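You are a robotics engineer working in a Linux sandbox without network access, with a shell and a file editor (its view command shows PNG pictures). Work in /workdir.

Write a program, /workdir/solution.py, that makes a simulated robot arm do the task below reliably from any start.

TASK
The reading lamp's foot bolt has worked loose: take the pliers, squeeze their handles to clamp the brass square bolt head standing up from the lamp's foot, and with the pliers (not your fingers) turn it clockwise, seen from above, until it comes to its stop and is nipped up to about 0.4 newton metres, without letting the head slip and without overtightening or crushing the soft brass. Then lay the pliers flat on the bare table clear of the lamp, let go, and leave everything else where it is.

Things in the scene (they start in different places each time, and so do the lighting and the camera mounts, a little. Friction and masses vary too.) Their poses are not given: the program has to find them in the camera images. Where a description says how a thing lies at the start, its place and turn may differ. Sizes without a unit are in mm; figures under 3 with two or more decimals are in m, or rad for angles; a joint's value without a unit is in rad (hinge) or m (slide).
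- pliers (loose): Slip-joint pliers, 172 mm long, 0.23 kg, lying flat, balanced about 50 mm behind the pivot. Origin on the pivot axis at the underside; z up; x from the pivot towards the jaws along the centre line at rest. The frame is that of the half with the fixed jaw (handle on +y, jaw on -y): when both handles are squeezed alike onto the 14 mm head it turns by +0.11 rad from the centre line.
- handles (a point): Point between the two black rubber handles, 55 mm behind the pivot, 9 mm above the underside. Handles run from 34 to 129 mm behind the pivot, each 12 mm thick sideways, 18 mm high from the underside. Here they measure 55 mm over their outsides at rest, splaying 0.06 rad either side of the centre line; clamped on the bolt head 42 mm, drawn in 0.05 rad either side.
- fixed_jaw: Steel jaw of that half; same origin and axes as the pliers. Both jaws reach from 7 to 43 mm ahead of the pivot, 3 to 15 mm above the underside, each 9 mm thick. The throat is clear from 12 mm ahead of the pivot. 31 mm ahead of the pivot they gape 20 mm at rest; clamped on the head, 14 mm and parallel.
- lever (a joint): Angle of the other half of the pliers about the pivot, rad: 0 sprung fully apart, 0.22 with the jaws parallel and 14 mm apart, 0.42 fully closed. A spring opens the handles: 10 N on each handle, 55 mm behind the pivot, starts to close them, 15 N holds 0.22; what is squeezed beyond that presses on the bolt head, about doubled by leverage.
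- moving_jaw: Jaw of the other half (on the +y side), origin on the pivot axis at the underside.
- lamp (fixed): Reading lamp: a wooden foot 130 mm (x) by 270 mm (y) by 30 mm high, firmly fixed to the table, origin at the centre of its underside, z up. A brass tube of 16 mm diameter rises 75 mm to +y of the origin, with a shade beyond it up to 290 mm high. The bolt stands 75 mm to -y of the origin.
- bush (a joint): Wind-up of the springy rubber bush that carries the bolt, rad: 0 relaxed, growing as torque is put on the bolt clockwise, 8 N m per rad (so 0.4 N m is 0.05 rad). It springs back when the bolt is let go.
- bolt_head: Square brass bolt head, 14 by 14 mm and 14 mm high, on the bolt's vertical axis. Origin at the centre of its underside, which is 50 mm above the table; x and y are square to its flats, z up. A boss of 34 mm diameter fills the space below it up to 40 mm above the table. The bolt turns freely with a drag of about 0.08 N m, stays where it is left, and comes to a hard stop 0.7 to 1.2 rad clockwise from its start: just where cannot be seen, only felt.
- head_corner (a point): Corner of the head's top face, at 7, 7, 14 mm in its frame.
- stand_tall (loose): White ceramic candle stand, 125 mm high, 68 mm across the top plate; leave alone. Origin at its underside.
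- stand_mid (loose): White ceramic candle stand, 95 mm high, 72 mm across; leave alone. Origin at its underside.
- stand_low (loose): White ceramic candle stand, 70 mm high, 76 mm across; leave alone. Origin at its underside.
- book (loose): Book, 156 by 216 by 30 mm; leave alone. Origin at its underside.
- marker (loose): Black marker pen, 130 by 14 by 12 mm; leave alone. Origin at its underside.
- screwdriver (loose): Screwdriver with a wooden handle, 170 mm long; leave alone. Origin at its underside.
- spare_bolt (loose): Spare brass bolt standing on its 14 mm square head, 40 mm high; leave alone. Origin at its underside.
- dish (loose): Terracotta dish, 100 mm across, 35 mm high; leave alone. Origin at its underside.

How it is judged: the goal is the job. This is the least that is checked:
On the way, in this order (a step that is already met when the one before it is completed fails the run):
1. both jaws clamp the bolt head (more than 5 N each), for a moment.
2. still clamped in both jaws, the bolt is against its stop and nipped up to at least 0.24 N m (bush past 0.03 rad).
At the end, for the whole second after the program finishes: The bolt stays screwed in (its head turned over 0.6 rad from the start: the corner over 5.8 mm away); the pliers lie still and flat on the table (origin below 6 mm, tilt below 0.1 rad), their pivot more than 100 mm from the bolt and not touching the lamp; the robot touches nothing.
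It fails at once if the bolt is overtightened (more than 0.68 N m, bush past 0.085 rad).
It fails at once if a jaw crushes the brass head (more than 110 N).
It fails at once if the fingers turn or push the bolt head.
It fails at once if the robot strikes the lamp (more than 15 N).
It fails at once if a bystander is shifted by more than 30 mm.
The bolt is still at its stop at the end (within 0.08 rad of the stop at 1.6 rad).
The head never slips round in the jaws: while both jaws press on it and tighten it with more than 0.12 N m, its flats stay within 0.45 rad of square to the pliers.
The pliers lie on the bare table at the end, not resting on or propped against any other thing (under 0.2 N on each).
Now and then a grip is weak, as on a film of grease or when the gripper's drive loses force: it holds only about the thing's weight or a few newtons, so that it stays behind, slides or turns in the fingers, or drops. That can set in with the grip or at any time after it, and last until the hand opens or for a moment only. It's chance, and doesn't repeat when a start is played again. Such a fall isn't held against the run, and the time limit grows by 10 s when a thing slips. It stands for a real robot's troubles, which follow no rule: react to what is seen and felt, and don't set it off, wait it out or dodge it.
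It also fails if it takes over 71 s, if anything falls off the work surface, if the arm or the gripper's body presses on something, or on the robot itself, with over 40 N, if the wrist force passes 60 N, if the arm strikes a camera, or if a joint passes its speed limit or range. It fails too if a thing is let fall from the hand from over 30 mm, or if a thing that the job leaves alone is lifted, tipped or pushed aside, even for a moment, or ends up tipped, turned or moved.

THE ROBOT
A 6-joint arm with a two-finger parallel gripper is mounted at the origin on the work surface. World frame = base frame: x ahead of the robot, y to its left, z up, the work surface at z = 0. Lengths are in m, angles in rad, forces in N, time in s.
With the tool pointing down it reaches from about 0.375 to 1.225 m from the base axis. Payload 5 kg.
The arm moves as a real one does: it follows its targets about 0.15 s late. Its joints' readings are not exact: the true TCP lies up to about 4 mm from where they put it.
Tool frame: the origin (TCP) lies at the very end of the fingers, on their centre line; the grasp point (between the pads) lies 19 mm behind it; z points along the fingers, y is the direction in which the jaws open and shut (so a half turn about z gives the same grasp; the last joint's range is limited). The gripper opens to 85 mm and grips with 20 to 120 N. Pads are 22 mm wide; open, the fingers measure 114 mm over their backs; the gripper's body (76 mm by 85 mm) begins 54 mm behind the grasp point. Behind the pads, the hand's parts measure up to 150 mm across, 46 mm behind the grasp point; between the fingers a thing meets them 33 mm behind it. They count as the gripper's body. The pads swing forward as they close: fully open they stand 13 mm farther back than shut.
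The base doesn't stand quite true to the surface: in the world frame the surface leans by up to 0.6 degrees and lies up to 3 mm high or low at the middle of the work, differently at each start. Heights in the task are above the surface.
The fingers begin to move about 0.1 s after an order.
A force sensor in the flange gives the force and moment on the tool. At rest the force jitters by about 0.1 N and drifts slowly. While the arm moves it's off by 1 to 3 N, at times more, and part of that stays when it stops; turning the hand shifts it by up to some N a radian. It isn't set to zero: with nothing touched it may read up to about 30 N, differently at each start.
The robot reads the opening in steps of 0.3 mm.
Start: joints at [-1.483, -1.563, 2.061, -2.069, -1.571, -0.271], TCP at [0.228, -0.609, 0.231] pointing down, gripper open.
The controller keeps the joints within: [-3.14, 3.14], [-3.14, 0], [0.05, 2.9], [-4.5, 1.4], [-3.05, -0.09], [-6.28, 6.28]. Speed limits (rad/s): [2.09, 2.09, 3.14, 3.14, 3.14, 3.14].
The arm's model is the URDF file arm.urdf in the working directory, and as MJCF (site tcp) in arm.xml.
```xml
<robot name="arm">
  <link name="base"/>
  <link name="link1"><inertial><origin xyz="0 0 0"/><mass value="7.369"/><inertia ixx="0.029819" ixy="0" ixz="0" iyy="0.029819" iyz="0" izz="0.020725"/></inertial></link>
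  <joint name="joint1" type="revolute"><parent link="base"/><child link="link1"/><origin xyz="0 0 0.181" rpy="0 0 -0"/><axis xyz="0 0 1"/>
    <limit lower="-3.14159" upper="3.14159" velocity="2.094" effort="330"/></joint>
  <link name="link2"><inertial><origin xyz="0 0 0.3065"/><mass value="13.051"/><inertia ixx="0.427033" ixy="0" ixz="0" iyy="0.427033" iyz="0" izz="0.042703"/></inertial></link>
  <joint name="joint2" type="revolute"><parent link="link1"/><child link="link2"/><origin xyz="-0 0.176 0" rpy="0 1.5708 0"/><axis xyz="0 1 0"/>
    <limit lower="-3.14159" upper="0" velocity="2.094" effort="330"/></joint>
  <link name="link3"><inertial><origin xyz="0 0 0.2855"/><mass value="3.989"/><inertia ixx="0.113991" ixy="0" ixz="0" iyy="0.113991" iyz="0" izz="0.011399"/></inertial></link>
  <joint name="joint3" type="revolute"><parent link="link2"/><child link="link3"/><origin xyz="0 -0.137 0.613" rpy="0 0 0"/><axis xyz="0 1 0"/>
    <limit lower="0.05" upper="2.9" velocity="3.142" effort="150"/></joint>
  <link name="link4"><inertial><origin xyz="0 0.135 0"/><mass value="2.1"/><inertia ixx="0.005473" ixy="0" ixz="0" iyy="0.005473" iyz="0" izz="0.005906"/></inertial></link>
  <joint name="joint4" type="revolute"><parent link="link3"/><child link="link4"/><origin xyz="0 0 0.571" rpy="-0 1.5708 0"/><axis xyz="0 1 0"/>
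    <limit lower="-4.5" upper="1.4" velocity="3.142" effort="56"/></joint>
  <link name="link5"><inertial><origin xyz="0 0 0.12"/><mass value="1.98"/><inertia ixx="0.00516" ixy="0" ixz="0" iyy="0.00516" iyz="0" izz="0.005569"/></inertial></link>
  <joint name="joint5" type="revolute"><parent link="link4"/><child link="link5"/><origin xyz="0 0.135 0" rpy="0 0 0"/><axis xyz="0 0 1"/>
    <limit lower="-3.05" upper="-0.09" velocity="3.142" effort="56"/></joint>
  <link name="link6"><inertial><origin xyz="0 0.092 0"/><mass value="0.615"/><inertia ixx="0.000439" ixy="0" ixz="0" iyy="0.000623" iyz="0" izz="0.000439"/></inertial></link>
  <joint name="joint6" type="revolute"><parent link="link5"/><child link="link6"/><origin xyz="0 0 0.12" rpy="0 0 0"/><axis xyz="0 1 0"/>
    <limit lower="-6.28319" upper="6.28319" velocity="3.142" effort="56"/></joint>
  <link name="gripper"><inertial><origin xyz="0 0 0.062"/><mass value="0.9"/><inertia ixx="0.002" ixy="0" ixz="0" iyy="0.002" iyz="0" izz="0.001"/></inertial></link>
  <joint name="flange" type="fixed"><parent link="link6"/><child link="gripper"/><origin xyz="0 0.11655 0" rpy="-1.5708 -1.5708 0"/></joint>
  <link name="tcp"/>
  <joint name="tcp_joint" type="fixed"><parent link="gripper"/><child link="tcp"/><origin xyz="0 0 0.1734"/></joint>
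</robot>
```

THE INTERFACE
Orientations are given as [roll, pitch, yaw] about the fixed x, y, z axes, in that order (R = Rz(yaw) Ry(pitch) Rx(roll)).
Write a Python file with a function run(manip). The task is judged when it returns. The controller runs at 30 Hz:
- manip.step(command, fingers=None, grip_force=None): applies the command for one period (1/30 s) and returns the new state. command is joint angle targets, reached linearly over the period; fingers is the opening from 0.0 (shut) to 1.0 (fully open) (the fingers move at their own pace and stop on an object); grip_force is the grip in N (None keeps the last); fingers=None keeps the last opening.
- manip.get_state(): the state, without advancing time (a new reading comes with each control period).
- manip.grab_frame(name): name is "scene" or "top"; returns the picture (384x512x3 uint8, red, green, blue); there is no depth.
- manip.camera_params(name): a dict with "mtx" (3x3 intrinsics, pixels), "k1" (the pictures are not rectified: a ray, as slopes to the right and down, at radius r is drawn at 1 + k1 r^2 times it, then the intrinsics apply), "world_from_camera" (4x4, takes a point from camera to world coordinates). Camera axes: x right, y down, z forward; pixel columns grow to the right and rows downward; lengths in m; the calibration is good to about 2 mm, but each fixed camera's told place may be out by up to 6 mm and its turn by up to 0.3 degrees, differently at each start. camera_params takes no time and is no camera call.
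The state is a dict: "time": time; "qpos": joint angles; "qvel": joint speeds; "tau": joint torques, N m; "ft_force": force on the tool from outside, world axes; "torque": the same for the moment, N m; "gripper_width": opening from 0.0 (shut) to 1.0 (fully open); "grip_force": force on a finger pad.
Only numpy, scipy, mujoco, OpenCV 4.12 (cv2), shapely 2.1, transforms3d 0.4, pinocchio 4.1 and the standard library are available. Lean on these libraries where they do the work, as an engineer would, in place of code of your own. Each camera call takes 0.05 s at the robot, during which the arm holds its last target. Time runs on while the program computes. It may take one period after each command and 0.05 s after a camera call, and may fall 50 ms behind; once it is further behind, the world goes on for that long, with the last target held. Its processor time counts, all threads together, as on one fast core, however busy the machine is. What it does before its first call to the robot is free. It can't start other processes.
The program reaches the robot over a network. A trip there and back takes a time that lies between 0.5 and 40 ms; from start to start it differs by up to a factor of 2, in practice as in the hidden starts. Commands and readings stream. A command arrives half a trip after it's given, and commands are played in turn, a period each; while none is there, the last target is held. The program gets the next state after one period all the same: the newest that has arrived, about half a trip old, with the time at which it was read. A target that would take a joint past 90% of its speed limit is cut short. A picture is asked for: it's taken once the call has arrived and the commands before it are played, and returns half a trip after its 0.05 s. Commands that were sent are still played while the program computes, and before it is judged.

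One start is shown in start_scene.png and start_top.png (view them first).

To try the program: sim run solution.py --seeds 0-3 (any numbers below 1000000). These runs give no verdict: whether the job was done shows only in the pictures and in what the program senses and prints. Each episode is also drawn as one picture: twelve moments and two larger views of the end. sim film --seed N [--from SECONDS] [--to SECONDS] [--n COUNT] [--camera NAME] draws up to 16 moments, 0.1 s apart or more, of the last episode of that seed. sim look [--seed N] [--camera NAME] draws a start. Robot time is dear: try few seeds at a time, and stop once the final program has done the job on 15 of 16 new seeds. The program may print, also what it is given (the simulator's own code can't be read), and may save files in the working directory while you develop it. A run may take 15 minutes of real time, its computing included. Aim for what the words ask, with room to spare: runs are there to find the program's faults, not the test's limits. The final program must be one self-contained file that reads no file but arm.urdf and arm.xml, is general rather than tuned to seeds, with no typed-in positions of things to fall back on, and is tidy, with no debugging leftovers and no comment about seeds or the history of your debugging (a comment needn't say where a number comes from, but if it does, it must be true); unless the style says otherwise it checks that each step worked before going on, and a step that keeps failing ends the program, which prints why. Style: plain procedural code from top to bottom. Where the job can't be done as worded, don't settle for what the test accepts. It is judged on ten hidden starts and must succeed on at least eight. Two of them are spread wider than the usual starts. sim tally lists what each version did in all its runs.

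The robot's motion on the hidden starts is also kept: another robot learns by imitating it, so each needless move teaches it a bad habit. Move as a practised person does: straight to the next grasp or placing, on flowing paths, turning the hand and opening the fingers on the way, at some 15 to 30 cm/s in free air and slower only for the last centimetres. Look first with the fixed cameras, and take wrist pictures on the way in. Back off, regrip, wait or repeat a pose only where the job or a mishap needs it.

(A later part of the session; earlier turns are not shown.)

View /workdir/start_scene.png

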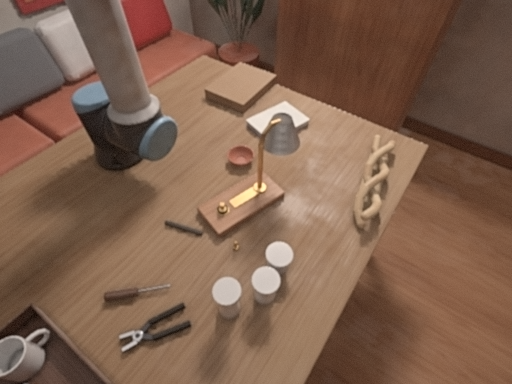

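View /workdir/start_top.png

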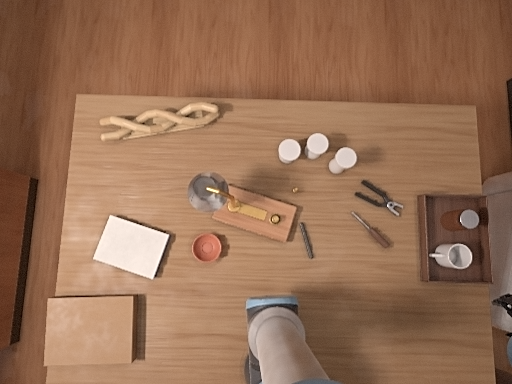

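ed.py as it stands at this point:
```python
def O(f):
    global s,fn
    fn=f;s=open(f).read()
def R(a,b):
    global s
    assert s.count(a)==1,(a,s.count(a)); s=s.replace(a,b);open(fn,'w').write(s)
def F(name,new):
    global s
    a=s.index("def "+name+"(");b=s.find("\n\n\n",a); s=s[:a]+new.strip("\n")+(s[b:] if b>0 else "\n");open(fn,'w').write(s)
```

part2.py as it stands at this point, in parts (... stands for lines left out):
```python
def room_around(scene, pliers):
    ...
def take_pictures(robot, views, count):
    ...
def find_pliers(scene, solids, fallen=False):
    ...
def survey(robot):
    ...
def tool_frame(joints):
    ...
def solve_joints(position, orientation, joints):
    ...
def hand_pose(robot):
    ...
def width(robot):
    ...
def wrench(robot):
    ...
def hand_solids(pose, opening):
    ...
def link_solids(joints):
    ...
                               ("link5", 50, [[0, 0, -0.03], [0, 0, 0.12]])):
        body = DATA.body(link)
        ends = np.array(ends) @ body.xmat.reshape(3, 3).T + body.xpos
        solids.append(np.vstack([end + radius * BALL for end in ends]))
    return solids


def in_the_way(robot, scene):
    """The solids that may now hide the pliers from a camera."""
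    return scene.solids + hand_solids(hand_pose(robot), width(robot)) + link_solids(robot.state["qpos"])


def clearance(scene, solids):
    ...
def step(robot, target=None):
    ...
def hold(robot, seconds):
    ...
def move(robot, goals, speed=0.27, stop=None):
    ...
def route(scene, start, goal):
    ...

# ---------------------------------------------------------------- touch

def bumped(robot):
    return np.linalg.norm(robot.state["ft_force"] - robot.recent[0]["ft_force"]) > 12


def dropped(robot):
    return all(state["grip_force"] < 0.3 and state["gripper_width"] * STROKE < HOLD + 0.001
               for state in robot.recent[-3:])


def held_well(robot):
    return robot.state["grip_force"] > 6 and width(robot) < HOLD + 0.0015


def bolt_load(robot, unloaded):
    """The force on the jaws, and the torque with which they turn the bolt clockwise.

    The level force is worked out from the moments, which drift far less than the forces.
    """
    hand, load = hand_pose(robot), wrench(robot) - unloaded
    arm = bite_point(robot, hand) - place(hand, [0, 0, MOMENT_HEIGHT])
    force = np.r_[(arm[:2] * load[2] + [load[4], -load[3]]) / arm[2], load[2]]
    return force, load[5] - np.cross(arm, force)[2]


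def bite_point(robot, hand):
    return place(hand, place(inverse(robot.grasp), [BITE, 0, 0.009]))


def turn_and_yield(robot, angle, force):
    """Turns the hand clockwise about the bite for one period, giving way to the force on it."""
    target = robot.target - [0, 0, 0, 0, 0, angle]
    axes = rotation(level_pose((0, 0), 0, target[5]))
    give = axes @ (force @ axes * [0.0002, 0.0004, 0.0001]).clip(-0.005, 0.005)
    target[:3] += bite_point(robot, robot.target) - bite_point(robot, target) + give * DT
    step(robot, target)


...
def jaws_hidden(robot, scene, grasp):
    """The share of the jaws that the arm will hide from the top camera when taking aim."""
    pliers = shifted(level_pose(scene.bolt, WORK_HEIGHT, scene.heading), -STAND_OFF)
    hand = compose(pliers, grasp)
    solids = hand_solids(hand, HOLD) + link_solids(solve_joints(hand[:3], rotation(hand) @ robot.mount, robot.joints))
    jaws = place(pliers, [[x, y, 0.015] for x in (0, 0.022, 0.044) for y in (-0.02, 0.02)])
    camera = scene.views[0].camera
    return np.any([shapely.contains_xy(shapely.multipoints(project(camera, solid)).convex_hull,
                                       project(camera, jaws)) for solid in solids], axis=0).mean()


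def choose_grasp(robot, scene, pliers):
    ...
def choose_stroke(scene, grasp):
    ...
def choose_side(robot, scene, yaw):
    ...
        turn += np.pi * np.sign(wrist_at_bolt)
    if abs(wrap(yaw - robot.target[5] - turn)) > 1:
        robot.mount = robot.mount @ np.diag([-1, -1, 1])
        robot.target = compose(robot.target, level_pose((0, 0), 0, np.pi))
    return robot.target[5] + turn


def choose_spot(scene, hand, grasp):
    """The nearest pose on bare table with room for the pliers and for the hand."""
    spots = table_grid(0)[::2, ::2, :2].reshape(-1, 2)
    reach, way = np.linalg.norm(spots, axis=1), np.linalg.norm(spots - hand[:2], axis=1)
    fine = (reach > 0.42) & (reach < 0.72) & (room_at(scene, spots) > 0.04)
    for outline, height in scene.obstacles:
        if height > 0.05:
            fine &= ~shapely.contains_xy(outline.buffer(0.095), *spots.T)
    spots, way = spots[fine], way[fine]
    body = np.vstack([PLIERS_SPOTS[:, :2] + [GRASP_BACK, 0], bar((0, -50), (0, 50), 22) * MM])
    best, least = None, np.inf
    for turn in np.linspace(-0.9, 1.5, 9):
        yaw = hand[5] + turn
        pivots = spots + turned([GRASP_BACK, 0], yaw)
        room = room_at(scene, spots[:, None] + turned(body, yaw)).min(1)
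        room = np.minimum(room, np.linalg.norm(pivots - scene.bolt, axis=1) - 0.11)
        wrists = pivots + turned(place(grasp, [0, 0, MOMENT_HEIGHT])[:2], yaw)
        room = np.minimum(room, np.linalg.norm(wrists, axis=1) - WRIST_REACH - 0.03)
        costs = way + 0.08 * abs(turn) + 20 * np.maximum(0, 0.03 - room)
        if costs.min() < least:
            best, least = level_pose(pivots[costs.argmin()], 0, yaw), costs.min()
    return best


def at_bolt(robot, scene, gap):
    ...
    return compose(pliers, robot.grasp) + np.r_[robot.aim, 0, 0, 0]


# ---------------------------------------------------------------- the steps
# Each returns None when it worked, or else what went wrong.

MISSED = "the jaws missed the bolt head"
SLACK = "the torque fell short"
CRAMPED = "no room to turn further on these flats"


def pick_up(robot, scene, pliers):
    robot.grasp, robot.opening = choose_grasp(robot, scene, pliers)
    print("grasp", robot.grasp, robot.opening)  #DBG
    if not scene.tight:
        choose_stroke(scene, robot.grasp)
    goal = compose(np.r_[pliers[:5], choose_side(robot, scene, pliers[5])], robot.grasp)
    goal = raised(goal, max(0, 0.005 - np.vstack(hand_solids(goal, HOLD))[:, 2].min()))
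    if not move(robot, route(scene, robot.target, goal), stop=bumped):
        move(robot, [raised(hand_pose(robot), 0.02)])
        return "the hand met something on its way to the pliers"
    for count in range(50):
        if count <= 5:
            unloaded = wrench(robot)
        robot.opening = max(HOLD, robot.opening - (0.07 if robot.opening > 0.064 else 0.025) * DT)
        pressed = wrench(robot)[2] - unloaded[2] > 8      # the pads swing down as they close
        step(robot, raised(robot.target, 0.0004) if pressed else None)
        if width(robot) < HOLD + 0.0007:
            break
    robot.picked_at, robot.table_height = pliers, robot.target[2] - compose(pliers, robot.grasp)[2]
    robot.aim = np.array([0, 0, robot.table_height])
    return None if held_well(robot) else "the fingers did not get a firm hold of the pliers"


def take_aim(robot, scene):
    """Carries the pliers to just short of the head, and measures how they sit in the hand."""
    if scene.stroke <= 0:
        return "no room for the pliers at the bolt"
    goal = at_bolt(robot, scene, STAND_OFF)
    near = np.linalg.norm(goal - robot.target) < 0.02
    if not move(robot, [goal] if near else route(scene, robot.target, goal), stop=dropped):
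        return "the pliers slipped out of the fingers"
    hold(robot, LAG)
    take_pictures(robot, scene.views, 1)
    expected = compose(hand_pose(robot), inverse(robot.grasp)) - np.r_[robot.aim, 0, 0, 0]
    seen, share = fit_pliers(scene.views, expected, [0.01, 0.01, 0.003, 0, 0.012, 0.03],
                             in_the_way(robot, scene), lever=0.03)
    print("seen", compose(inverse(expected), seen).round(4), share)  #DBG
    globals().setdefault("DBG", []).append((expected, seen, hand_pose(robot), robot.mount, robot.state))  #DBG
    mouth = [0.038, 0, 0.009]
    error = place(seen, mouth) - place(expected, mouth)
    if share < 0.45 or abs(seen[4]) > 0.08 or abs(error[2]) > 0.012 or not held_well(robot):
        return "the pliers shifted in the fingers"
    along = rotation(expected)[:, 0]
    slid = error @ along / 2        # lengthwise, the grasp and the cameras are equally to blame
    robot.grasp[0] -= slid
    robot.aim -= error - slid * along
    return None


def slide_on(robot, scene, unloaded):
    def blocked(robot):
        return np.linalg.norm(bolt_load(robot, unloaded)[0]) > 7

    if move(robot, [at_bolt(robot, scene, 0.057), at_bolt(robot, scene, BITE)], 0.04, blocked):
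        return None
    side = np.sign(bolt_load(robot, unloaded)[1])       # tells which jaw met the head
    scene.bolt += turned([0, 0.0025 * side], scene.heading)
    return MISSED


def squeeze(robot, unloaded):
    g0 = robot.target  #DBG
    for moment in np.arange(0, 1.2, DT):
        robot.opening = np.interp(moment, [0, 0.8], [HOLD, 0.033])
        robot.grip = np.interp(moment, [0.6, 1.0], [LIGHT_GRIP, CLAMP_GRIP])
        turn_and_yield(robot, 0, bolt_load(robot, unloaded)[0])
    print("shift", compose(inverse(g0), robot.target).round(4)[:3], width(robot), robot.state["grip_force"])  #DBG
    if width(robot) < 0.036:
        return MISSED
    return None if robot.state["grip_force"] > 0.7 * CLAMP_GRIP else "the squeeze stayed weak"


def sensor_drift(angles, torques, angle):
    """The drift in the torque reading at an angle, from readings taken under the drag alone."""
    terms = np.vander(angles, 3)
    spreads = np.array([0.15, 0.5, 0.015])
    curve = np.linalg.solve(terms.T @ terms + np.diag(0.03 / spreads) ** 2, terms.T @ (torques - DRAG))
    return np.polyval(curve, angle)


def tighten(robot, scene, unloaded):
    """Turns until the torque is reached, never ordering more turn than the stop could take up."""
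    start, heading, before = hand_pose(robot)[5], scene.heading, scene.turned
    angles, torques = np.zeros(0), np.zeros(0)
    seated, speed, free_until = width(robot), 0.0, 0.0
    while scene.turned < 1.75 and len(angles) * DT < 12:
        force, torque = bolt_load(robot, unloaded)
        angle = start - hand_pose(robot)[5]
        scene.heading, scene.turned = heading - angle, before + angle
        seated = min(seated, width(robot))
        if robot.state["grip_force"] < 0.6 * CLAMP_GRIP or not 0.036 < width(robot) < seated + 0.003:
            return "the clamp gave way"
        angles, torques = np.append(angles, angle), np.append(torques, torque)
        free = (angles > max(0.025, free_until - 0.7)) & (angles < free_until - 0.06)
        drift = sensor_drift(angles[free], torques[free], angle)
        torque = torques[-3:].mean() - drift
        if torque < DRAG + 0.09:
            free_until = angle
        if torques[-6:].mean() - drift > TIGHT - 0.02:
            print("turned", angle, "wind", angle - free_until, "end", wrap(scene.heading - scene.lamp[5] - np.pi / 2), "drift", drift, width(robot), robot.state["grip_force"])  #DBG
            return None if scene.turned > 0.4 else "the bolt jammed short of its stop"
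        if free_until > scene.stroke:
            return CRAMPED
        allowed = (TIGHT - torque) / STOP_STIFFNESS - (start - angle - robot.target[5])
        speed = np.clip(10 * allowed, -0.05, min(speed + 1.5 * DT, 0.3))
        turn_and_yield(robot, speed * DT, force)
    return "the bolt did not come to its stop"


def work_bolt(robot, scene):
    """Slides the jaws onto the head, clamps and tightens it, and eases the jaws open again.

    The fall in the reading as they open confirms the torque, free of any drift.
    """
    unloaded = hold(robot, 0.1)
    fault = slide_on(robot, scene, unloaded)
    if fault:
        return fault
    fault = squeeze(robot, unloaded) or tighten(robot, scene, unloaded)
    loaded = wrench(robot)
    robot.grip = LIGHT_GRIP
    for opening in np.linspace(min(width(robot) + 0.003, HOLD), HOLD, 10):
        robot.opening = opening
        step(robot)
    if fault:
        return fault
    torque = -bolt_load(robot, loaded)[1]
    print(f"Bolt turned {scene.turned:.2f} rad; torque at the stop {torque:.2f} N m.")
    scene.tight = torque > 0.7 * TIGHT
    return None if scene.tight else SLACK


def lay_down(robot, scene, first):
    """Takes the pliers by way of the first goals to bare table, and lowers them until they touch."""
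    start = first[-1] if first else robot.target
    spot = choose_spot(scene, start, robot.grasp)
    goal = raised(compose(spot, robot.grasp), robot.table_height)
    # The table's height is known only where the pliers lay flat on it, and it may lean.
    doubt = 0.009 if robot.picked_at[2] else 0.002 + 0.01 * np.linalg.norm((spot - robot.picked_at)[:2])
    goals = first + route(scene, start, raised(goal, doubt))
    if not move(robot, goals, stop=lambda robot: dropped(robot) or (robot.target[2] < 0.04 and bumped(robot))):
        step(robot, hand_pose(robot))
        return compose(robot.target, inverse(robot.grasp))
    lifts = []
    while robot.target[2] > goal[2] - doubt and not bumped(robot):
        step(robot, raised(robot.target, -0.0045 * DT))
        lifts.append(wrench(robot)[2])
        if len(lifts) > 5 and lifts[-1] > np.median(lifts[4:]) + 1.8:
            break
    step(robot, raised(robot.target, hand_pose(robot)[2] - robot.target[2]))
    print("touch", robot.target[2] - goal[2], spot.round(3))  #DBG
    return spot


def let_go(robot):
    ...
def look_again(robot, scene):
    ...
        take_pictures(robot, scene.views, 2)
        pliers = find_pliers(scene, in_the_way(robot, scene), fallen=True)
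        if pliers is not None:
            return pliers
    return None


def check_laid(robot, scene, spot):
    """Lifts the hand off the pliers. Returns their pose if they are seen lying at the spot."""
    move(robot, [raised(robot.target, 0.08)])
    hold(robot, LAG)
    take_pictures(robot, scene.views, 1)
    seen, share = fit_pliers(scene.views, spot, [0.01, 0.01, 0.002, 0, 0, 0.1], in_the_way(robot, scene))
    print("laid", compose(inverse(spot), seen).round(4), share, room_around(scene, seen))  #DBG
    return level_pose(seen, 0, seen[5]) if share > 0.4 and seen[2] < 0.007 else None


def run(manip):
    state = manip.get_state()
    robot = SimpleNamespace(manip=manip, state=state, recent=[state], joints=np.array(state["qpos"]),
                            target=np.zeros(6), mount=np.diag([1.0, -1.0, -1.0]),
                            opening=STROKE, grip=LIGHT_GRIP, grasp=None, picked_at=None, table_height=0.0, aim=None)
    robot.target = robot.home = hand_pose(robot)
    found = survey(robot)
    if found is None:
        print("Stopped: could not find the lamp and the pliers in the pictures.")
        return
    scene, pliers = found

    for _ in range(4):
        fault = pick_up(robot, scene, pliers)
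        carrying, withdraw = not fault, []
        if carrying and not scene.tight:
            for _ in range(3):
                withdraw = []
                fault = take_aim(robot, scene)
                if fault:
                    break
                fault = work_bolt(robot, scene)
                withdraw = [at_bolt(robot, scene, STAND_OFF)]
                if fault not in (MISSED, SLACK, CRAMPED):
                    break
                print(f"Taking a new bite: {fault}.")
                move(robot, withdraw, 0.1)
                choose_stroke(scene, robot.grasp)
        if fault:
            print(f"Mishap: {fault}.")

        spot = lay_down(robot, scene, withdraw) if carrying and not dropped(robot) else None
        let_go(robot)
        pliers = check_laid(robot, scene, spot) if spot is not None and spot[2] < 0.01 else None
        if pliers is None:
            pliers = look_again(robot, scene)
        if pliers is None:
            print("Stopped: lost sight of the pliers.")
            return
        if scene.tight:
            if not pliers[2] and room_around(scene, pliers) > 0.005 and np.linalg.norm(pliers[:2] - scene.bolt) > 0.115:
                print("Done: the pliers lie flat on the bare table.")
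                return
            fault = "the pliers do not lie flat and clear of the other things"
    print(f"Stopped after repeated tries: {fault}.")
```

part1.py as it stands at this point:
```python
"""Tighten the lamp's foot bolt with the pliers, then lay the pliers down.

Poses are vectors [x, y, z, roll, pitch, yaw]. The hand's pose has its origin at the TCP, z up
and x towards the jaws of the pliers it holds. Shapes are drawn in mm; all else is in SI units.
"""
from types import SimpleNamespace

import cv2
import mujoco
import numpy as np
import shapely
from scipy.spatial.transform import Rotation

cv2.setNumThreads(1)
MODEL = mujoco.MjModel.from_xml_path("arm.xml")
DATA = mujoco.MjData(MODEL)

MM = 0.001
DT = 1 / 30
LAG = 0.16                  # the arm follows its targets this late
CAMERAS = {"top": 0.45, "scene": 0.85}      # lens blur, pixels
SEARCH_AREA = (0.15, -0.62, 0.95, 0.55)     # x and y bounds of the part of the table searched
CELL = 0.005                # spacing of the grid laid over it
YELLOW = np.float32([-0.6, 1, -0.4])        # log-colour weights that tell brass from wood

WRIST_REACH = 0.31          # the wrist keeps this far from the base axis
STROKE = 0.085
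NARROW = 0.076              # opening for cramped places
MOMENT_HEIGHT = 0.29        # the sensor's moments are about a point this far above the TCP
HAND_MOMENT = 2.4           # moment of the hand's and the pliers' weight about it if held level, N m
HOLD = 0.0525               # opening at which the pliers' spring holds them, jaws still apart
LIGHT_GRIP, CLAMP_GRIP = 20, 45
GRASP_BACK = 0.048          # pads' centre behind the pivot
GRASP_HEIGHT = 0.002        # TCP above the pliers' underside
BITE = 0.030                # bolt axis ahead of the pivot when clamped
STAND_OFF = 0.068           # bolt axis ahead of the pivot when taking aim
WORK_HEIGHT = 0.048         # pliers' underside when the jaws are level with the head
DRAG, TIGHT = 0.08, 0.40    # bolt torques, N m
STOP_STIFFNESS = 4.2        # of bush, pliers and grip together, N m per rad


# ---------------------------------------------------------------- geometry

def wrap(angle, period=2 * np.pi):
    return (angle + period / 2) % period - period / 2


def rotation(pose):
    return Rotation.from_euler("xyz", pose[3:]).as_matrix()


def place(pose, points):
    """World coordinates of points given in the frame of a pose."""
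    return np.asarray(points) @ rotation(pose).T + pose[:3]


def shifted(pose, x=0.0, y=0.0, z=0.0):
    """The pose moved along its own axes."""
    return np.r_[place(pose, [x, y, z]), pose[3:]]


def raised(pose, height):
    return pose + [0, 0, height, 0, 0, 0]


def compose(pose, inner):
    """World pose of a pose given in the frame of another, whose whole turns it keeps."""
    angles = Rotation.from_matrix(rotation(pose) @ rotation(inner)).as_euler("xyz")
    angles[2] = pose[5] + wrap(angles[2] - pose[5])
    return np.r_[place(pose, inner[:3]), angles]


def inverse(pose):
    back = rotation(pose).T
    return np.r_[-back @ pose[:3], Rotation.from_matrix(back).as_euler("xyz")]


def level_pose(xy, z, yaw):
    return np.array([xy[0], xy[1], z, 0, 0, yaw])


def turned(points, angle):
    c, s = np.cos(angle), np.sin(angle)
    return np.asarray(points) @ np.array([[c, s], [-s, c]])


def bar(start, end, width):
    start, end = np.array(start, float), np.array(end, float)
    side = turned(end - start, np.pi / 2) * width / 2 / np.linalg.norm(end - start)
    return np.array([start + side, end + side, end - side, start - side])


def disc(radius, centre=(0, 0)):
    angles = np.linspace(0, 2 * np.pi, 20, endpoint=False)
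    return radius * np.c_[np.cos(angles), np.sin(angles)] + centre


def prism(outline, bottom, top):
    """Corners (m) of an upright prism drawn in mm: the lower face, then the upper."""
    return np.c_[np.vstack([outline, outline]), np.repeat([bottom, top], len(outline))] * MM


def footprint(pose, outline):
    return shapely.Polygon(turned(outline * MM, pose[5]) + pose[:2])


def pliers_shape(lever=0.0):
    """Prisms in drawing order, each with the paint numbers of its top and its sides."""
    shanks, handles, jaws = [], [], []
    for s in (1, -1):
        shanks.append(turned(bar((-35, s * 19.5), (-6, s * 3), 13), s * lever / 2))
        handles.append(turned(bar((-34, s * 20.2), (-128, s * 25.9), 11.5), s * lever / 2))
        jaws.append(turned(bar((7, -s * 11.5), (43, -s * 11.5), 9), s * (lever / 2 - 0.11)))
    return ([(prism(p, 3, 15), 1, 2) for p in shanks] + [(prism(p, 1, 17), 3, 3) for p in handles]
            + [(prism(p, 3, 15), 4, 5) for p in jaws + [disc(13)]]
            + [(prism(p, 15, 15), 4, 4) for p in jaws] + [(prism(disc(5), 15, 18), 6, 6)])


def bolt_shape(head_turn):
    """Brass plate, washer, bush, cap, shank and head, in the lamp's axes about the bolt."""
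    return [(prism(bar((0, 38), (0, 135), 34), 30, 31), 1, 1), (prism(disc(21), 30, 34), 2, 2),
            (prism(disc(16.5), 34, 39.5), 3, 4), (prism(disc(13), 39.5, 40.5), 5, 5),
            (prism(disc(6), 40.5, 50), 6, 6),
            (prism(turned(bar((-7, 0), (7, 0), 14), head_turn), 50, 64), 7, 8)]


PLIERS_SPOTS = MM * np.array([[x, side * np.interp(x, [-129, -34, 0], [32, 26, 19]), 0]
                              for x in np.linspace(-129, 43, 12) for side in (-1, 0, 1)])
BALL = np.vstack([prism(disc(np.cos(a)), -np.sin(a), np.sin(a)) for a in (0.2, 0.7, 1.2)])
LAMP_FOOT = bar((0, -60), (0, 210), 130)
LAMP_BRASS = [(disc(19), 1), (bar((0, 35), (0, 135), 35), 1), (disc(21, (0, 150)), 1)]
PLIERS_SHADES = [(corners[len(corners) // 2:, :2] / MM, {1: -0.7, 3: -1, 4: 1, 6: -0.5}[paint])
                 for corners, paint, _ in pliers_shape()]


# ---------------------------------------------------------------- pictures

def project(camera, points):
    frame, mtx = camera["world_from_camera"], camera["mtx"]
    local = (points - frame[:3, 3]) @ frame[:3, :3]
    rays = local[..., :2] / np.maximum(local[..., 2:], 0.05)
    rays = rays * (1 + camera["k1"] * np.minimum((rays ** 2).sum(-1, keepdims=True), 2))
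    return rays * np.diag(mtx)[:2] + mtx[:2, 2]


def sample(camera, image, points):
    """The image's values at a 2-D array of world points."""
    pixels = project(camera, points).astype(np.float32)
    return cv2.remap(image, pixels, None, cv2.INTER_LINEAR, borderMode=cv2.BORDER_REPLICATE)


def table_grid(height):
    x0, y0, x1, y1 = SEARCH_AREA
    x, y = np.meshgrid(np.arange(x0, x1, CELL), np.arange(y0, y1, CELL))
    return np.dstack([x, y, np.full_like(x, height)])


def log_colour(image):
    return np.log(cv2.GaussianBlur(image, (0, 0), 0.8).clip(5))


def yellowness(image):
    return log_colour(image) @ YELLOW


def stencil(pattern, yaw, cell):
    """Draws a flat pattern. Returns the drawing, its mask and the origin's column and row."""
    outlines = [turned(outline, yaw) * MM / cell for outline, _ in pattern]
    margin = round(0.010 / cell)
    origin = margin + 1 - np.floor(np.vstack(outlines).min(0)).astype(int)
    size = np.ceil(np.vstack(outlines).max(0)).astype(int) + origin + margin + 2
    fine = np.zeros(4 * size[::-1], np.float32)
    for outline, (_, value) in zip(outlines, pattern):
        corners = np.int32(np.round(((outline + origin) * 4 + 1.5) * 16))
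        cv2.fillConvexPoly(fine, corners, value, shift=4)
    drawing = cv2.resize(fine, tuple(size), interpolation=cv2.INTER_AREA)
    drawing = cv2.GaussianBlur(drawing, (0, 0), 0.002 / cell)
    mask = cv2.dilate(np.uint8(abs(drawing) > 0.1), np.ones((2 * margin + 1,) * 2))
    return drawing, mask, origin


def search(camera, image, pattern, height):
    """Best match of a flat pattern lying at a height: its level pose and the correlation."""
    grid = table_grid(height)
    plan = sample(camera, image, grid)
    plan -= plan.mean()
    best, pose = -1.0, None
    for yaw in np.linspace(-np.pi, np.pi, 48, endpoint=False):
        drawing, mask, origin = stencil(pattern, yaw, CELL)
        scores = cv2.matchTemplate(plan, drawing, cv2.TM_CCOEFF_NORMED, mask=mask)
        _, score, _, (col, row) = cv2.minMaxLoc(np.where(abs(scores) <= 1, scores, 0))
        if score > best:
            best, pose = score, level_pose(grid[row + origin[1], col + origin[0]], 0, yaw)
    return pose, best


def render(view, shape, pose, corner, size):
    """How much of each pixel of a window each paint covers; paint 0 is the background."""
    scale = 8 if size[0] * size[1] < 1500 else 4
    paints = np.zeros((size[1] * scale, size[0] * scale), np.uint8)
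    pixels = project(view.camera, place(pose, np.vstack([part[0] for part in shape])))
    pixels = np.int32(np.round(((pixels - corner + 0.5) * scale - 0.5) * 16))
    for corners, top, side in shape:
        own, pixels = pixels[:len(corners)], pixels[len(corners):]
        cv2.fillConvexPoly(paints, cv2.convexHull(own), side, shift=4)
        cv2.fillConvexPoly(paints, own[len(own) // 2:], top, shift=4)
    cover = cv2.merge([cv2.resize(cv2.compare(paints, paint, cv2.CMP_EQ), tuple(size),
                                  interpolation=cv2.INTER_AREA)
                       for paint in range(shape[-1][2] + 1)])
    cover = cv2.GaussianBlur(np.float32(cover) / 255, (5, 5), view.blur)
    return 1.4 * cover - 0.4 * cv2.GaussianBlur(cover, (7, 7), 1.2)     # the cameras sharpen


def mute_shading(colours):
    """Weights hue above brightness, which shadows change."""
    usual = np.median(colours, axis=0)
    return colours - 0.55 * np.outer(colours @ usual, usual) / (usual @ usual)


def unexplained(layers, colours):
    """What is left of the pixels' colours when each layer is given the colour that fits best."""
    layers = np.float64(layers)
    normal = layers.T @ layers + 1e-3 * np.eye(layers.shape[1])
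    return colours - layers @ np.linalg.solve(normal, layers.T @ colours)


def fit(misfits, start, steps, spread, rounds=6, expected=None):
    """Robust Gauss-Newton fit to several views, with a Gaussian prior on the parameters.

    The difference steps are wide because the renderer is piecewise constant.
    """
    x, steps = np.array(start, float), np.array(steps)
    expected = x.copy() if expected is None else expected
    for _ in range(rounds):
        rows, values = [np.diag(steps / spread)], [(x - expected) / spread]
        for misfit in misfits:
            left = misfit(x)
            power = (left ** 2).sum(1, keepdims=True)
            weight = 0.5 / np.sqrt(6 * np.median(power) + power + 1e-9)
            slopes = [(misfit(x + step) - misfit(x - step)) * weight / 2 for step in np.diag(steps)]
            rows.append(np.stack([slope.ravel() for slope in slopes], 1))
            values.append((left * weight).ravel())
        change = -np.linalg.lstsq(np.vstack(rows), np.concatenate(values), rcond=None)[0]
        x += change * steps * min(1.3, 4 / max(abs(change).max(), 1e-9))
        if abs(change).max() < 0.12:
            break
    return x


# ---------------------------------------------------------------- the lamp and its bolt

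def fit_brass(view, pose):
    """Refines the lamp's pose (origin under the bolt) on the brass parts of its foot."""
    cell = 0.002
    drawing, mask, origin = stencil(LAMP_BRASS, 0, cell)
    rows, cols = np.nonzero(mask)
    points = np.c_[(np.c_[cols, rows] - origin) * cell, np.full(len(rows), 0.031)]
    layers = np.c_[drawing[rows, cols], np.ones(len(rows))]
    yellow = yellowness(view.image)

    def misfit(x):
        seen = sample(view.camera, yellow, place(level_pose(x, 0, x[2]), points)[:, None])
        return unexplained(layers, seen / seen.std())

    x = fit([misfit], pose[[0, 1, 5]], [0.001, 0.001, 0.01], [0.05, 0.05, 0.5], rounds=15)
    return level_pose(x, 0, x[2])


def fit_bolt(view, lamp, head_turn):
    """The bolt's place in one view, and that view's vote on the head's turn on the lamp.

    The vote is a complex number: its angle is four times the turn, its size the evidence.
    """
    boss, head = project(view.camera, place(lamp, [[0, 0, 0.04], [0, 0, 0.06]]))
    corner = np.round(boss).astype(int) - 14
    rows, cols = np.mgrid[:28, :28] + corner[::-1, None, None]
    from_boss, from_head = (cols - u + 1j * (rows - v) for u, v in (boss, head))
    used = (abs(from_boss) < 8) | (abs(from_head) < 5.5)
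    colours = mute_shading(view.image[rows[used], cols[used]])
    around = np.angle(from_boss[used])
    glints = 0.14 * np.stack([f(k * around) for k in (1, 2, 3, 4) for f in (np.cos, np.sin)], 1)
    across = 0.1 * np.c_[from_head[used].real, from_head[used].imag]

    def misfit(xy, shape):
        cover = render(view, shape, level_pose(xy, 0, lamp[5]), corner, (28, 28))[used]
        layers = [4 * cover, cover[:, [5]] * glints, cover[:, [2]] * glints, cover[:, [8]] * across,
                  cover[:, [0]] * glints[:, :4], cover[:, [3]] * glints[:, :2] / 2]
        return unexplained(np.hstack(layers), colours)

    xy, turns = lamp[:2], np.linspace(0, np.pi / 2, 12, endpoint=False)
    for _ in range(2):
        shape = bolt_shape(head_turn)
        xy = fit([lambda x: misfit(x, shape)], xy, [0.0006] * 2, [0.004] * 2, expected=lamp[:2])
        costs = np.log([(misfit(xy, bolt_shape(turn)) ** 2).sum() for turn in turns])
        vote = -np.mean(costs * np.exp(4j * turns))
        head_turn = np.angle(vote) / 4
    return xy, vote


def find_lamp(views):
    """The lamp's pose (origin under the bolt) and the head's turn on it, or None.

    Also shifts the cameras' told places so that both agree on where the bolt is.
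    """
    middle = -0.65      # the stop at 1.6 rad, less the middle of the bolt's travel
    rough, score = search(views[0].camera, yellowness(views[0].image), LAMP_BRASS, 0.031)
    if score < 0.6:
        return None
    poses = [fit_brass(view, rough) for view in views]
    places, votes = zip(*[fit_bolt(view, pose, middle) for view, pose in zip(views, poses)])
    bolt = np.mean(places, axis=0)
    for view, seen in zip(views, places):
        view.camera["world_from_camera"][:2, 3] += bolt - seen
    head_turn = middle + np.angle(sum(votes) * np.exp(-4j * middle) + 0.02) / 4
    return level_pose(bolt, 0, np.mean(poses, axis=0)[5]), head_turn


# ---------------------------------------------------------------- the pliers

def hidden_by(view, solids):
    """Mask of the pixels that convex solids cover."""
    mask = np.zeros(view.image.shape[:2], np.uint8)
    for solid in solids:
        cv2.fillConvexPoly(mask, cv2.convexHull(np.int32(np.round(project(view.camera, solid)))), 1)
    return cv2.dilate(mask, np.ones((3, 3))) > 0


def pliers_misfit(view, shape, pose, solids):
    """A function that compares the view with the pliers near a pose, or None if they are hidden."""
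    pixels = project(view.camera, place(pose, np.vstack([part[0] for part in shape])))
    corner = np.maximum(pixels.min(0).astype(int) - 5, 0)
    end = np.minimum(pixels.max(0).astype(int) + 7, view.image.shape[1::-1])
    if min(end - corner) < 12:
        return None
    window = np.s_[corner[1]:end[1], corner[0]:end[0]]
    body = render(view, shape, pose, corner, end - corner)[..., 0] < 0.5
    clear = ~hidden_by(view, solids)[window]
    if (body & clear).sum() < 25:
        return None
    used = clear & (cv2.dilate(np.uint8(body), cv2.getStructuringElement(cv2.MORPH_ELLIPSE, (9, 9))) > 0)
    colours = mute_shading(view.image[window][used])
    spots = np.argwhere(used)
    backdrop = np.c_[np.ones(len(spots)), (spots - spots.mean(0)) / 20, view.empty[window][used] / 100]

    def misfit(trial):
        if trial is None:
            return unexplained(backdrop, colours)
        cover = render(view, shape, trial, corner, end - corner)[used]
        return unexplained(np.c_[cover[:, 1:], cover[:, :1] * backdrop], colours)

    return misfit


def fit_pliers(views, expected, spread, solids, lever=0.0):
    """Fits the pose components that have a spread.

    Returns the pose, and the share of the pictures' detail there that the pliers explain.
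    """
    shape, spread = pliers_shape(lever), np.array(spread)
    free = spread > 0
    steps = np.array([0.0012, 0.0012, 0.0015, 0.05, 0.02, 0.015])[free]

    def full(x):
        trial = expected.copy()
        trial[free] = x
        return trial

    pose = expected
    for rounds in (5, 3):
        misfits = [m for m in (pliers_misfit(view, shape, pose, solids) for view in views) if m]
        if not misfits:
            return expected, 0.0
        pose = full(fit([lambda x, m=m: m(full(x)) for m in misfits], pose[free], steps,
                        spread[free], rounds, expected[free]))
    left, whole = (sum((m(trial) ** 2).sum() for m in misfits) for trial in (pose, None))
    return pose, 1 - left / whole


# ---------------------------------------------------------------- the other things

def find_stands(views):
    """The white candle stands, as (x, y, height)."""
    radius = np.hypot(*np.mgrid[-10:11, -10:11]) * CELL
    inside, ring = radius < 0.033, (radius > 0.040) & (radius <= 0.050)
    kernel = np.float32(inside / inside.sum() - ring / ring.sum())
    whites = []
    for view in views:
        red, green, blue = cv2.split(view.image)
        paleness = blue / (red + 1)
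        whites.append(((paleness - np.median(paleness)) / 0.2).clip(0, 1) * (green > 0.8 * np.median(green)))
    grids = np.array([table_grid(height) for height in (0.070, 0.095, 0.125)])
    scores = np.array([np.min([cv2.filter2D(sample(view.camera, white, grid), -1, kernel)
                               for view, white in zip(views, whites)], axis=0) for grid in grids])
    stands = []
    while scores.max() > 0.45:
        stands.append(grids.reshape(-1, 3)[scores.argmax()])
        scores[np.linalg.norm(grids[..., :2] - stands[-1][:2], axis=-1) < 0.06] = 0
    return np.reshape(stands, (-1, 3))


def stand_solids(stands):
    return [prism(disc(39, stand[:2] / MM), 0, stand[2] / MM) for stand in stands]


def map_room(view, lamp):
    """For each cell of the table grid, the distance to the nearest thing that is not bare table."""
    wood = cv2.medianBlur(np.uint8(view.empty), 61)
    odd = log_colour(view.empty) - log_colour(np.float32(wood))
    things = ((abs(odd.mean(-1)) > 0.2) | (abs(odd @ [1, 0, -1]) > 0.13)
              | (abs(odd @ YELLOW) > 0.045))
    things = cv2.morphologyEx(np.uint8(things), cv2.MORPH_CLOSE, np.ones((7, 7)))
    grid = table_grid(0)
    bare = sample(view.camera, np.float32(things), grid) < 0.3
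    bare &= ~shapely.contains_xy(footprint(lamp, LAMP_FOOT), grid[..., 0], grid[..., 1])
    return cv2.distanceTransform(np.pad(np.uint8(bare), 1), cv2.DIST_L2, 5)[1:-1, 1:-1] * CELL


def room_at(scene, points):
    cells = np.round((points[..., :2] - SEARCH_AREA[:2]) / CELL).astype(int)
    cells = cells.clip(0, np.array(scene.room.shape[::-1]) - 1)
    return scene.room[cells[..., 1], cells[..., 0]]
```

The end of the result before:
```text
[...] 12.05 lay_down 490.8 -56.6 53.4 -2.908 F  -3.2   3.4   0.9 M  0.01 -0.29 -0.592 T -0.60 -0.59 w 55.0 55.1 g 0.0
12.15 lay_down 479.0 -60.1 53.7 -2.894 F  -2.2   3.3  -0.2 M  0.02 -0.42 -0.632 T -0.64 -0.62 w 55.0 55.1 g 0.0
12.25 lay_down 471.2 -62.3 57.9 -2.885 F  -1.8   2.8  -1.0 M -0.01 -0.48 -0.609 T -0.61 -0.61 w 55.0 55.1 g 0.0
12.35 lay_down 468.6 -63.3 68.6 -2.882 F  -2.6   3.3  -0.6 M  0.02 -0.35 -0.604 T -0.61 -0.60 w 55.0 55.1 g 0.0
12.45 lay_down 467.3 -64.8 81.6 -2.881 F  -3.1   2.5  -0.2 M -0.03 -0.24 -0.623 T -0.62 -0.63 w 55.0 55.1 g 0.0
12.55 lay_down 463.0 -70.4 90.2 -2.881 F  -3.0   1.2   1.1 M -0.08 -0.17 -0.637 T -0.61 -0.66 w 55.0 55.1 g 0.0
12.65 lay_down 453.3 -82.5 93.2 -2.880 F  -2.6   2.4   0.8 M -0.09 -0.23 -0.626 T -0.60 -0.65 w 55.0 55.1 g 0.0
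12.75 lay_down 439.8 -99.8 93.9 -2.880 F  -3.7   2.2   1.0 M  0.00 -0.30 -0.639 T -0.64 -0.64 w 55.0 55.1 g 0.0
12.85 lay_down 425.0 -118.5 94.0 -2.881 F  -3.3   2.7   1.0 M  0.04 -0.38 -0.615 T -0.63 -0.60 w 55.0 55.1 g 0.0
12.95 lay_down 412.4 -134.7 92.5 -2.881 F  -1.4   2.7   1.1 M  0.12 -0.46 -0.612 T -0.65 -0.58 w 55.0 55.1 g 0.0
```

```bash
cd /workdir; python3 - <<'E'
from ed import *
O('part2.py')
F("dropped",'''
def dropped(robot):
    return all(state["grip_force"] < 0.1 for state in robot.recent[-4:])
''')
R("np.array([0.15, 0.5, 0.015])","np.array([0.15, 0.5, 0.06])")
R("max(0.025, free_until - 0.7)","max(0.04, free_until - 0.7)")
R('''        if torque < DRAG + 0.09:
            free_until = angle
''','''        if torque < DRAG + 0.09:
            free_until = angle
        elif angle < 0.3:       # the stop would have been tight by now had it come much earlier
            free_until = max(free_until, angle - 0.07)
''')
R('''    arm = bite_point(robot, hand) - place(hand, [0, 0, MOMENT_HEIGHT])
    force =''','''    force =''')
R("    hand, load = hand_pose(robot), wrench(robot) - unloaded\n","    arm, load = lever_arm(robot), wrench(robot) - unloaded\n")
R("def turn_and_yield",'''def lever_arm(robot):
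    hand = hand_pose(robot)
    return bite_point(robot, hand) - place(hand, [0, 0, MOMENT_HEIGHT])


def turn_and_yield''')
R("    loaded = wrench(robot)\n    robot.grip = LIGHT_GRIP\n","    robot.grip, readings = LIGHT_GRIP, []\n")
R("        robot.opening = opening\n        step(robot)\n","        robot.opening = opening\n        readings.append(hold(robot, DT))\n")
R("HOLD), HOLD, 10):","HOLD), HOLD, 11):")
R("    torque = -bolt_load(robot, loaded)[1]\n","""    load = np.mean(readings[:3], axis=0) - np.mean(readings[-3:], axis=0)
    torque = load[5] - np.cross(lever_arm(robot), load[:3])[2]
    print("rel", np.round([r[5] - np.cross(lever_arm(robot), r[:3])[2] for r in readings - readings[-1]], 2))  #DBG
""")
R("        return np.linalg.norm(bolt_load(robot, unloaded)[0]) > 7\n","        return dropped(robot) or np.linalg.norm(bolt_load(robot, unloaded)[0]) > 7\n")
R("    side = np.sign(bolt_load","    if dropped(robot):\n        return DROPPED\n    side = np.sign(bolt_load")
R('return "the pliers slipped out of the fingers"','return DROPPED')
R('SLACK = "the','DROPPED = "the pliers slipped out of the fingers"\nASKEW = "the jaws closed on the corners of the head"\nSLACK = "the')
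R('''        turn_and_yield(robot, 0, bolt_load(robot, unloaded)[0])
''','''        turn_and_yield(robot, 0, bolt_load(robot, unloaded)[0])
        if dropped(robot):
            return DROPPED
''')
R('''    return None if robot.state["grip_force"] > 0.7 * CLAMP_GRIP else "the squeeze stayed weak"
''','''    if robot.state["grip_force"] < 0.7 * CLAMP_GRIP:
        return "the squeeze stayed weak"
    return ASKEW if width(robot) > 0.048 else None
''')
F("choose_spot",'''
def choose_spot(robot, scene, hand):
    """The nearest pose on bare table with room for the pliers, the hand and the arm."""
    spots = table_grid(0)[::2, ::2, :2].reshape(-1, 2)
    reach = np.linalg.norm(spots, axis=1)
    fine = (reach > 0.42) & (reach < 0.72) & (room_at(scene, spots) > 0.04)
    for outline, height in scene.obstacles:
        if height > 0.05:
            fine &= ~shapely.contains_xy(outline.buffer(0.095), *spots.T)
    spots = spots[fine]
    body = np.vstack([PLIERS_SPOTS[:, :2] + [GRASP_BACK, 0], bar((0, -50), (0, 50), 22) * MM])
    options = []
    for turn in np.linspace(-0.9, 1.5, 9):
        yaw = hand[5] + turn
        pivots = spots + turned([GRASP_BACK, 0], yaw)
        wrists = pivots + turned(place(robot.grasp, [0, 0, MOMENT_HEIGHT])[:2], yaw)
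        room = np.min([room_at(scene, spots[:, None] + turned(body, yaw)).min(1),
                       np.linalg.norm(pivots - scene.bolt, axis=1) - 0.11,
                       np.linalg.norm(wrists, axis=1) - WRIST_REACH - 0.03], axis=0)
        costs = np.linalg.norm(spots - hand[:2], axis=1) + 0.08 * abs(turn) + 20 * np.maximum(0, 0.03 - room)
        options += [(costs[i], level_pose(pivots[i], 0, yaw)) for i in np.argsort(costs)[:15:5]]
    options.sort(key=lambda option: option[0])
    for _, spot in options:
        if clearance(scene, planned_solids(robot, compose(spot, robot.grasp))) > 0.025:
            return spot
    return options[0][1]
''')
R("choose_spot(scene, start, robot.grasp)","choose_spot(robot, scene, start)")
R('''    hand = compose(pliers, grasp)
    solids = hand_solids(hand, HOLD) + link_solids(solve_joints(hand[:3], rotation(hand) @ robot.mount, robot.joints))
''','''    solids = planned_solids(robot, compose(pliers, grasp))
''')
R("def in_the_way",'''def planned_solids(robot, hand):
    """The solids of the hand and the arm, were they holding the pliers at this pose of the hand."""
    joints = solve_joints(hand[:3], rotation(hand) @ robot.mount, robot.joints)
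    return hand_solids(hand, HOLD) + link_solids(joints)


def in_the_way''')
R("        return compose(robot.target, inverse(robot.grasp))\n    lifts","        return\n    lifts")
R("spot.round(3))  #DBG\n    return spot\n","spot.round(3))  #DBG\n")
F("check_laid",'''
def look_below(robot, scene):
    """Lifts the open hand. Returns the pliers' pose if they are seen lying flat under it."""
    held = compose(hand_pose(robot), inverse(robot.grasp))
    move(robot, [raised(robot.target, max(0, 0.08 - robot.target[2]))])
    hold(robot, LAG)
    take_pictures(robot, scene.views, 1)
    seen, share = fit_pliers(scene.views, level_pose(held, 0, held[5]), [0.01, 0.01, 0.002, 0, 0, 0.1],
                             in_the_way(robot, scene))
    print("laid", compose(inverse(held), seen).round(4), share, room_around(scene, seen))  #DBG
    if share < 0.45 or np.linalg.norm((seen - held)[:2]) > 0.02 or not room_around(scene, seen):
        return None
    return level_pose(seen, 0, seen[5])
''')
R('''        spot = lay_down(robot, scene, withdraw) if carrying and not dropped(robot) else None
        let_go(robot)
        pliers = check_laid(robot, scene, spot) if spot is not None and spot[2] < 0.01 else None
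''','''        if carrying and not dropped(robot):
            lay_down(robot, scene, withdraw)
        let_go(robot)
        pliers = look_below(robot, scene) if hand_pose(robot)[2] < 0.1 else None
''')
R("(MISSED, SLACK, CRAMPED)","(MISSED, ASKEW, SLACK, CRAMPED)")
R('''                move(robot, withdraw, 0.1)
''','''                move(robot, withdraw, 0.1)
                withdraw = []
                if fault == ASKEW:
                    scene.heading += np.pi / 4
''')
R('''            for _ in range(3):
                withdraw = []
''','''            for _ in range(4):
''')
O('part1.py')
R("(0.15, -0.62, 0.95, 0.55)","(0.15, -0.62, 0.95, 0.62)")
E
rm -f pics/look_*; for s in $(seq 20 67); do sim look --seed $s --camera top | sed 's/.*: //' ; done > looks.txt
python3 - <<'E'
import cv2,numpy as np
ims=[]
for s,f in zip(range(20,68),open('/workdir/looks.txt').read().split()):
    im=cv2.imread(f)[85:295,130:430].copy();cv2.putText(im,str(s),(4,200),0,.6,(255,255,255),2);ims.append(im)
cv2.imwrite('/workdir/pics/z.png',np.vstack([np.hstack(ims[i*6:i*6+6]) for i in range(8)]))
E
```

View /workdir/pics/z.png

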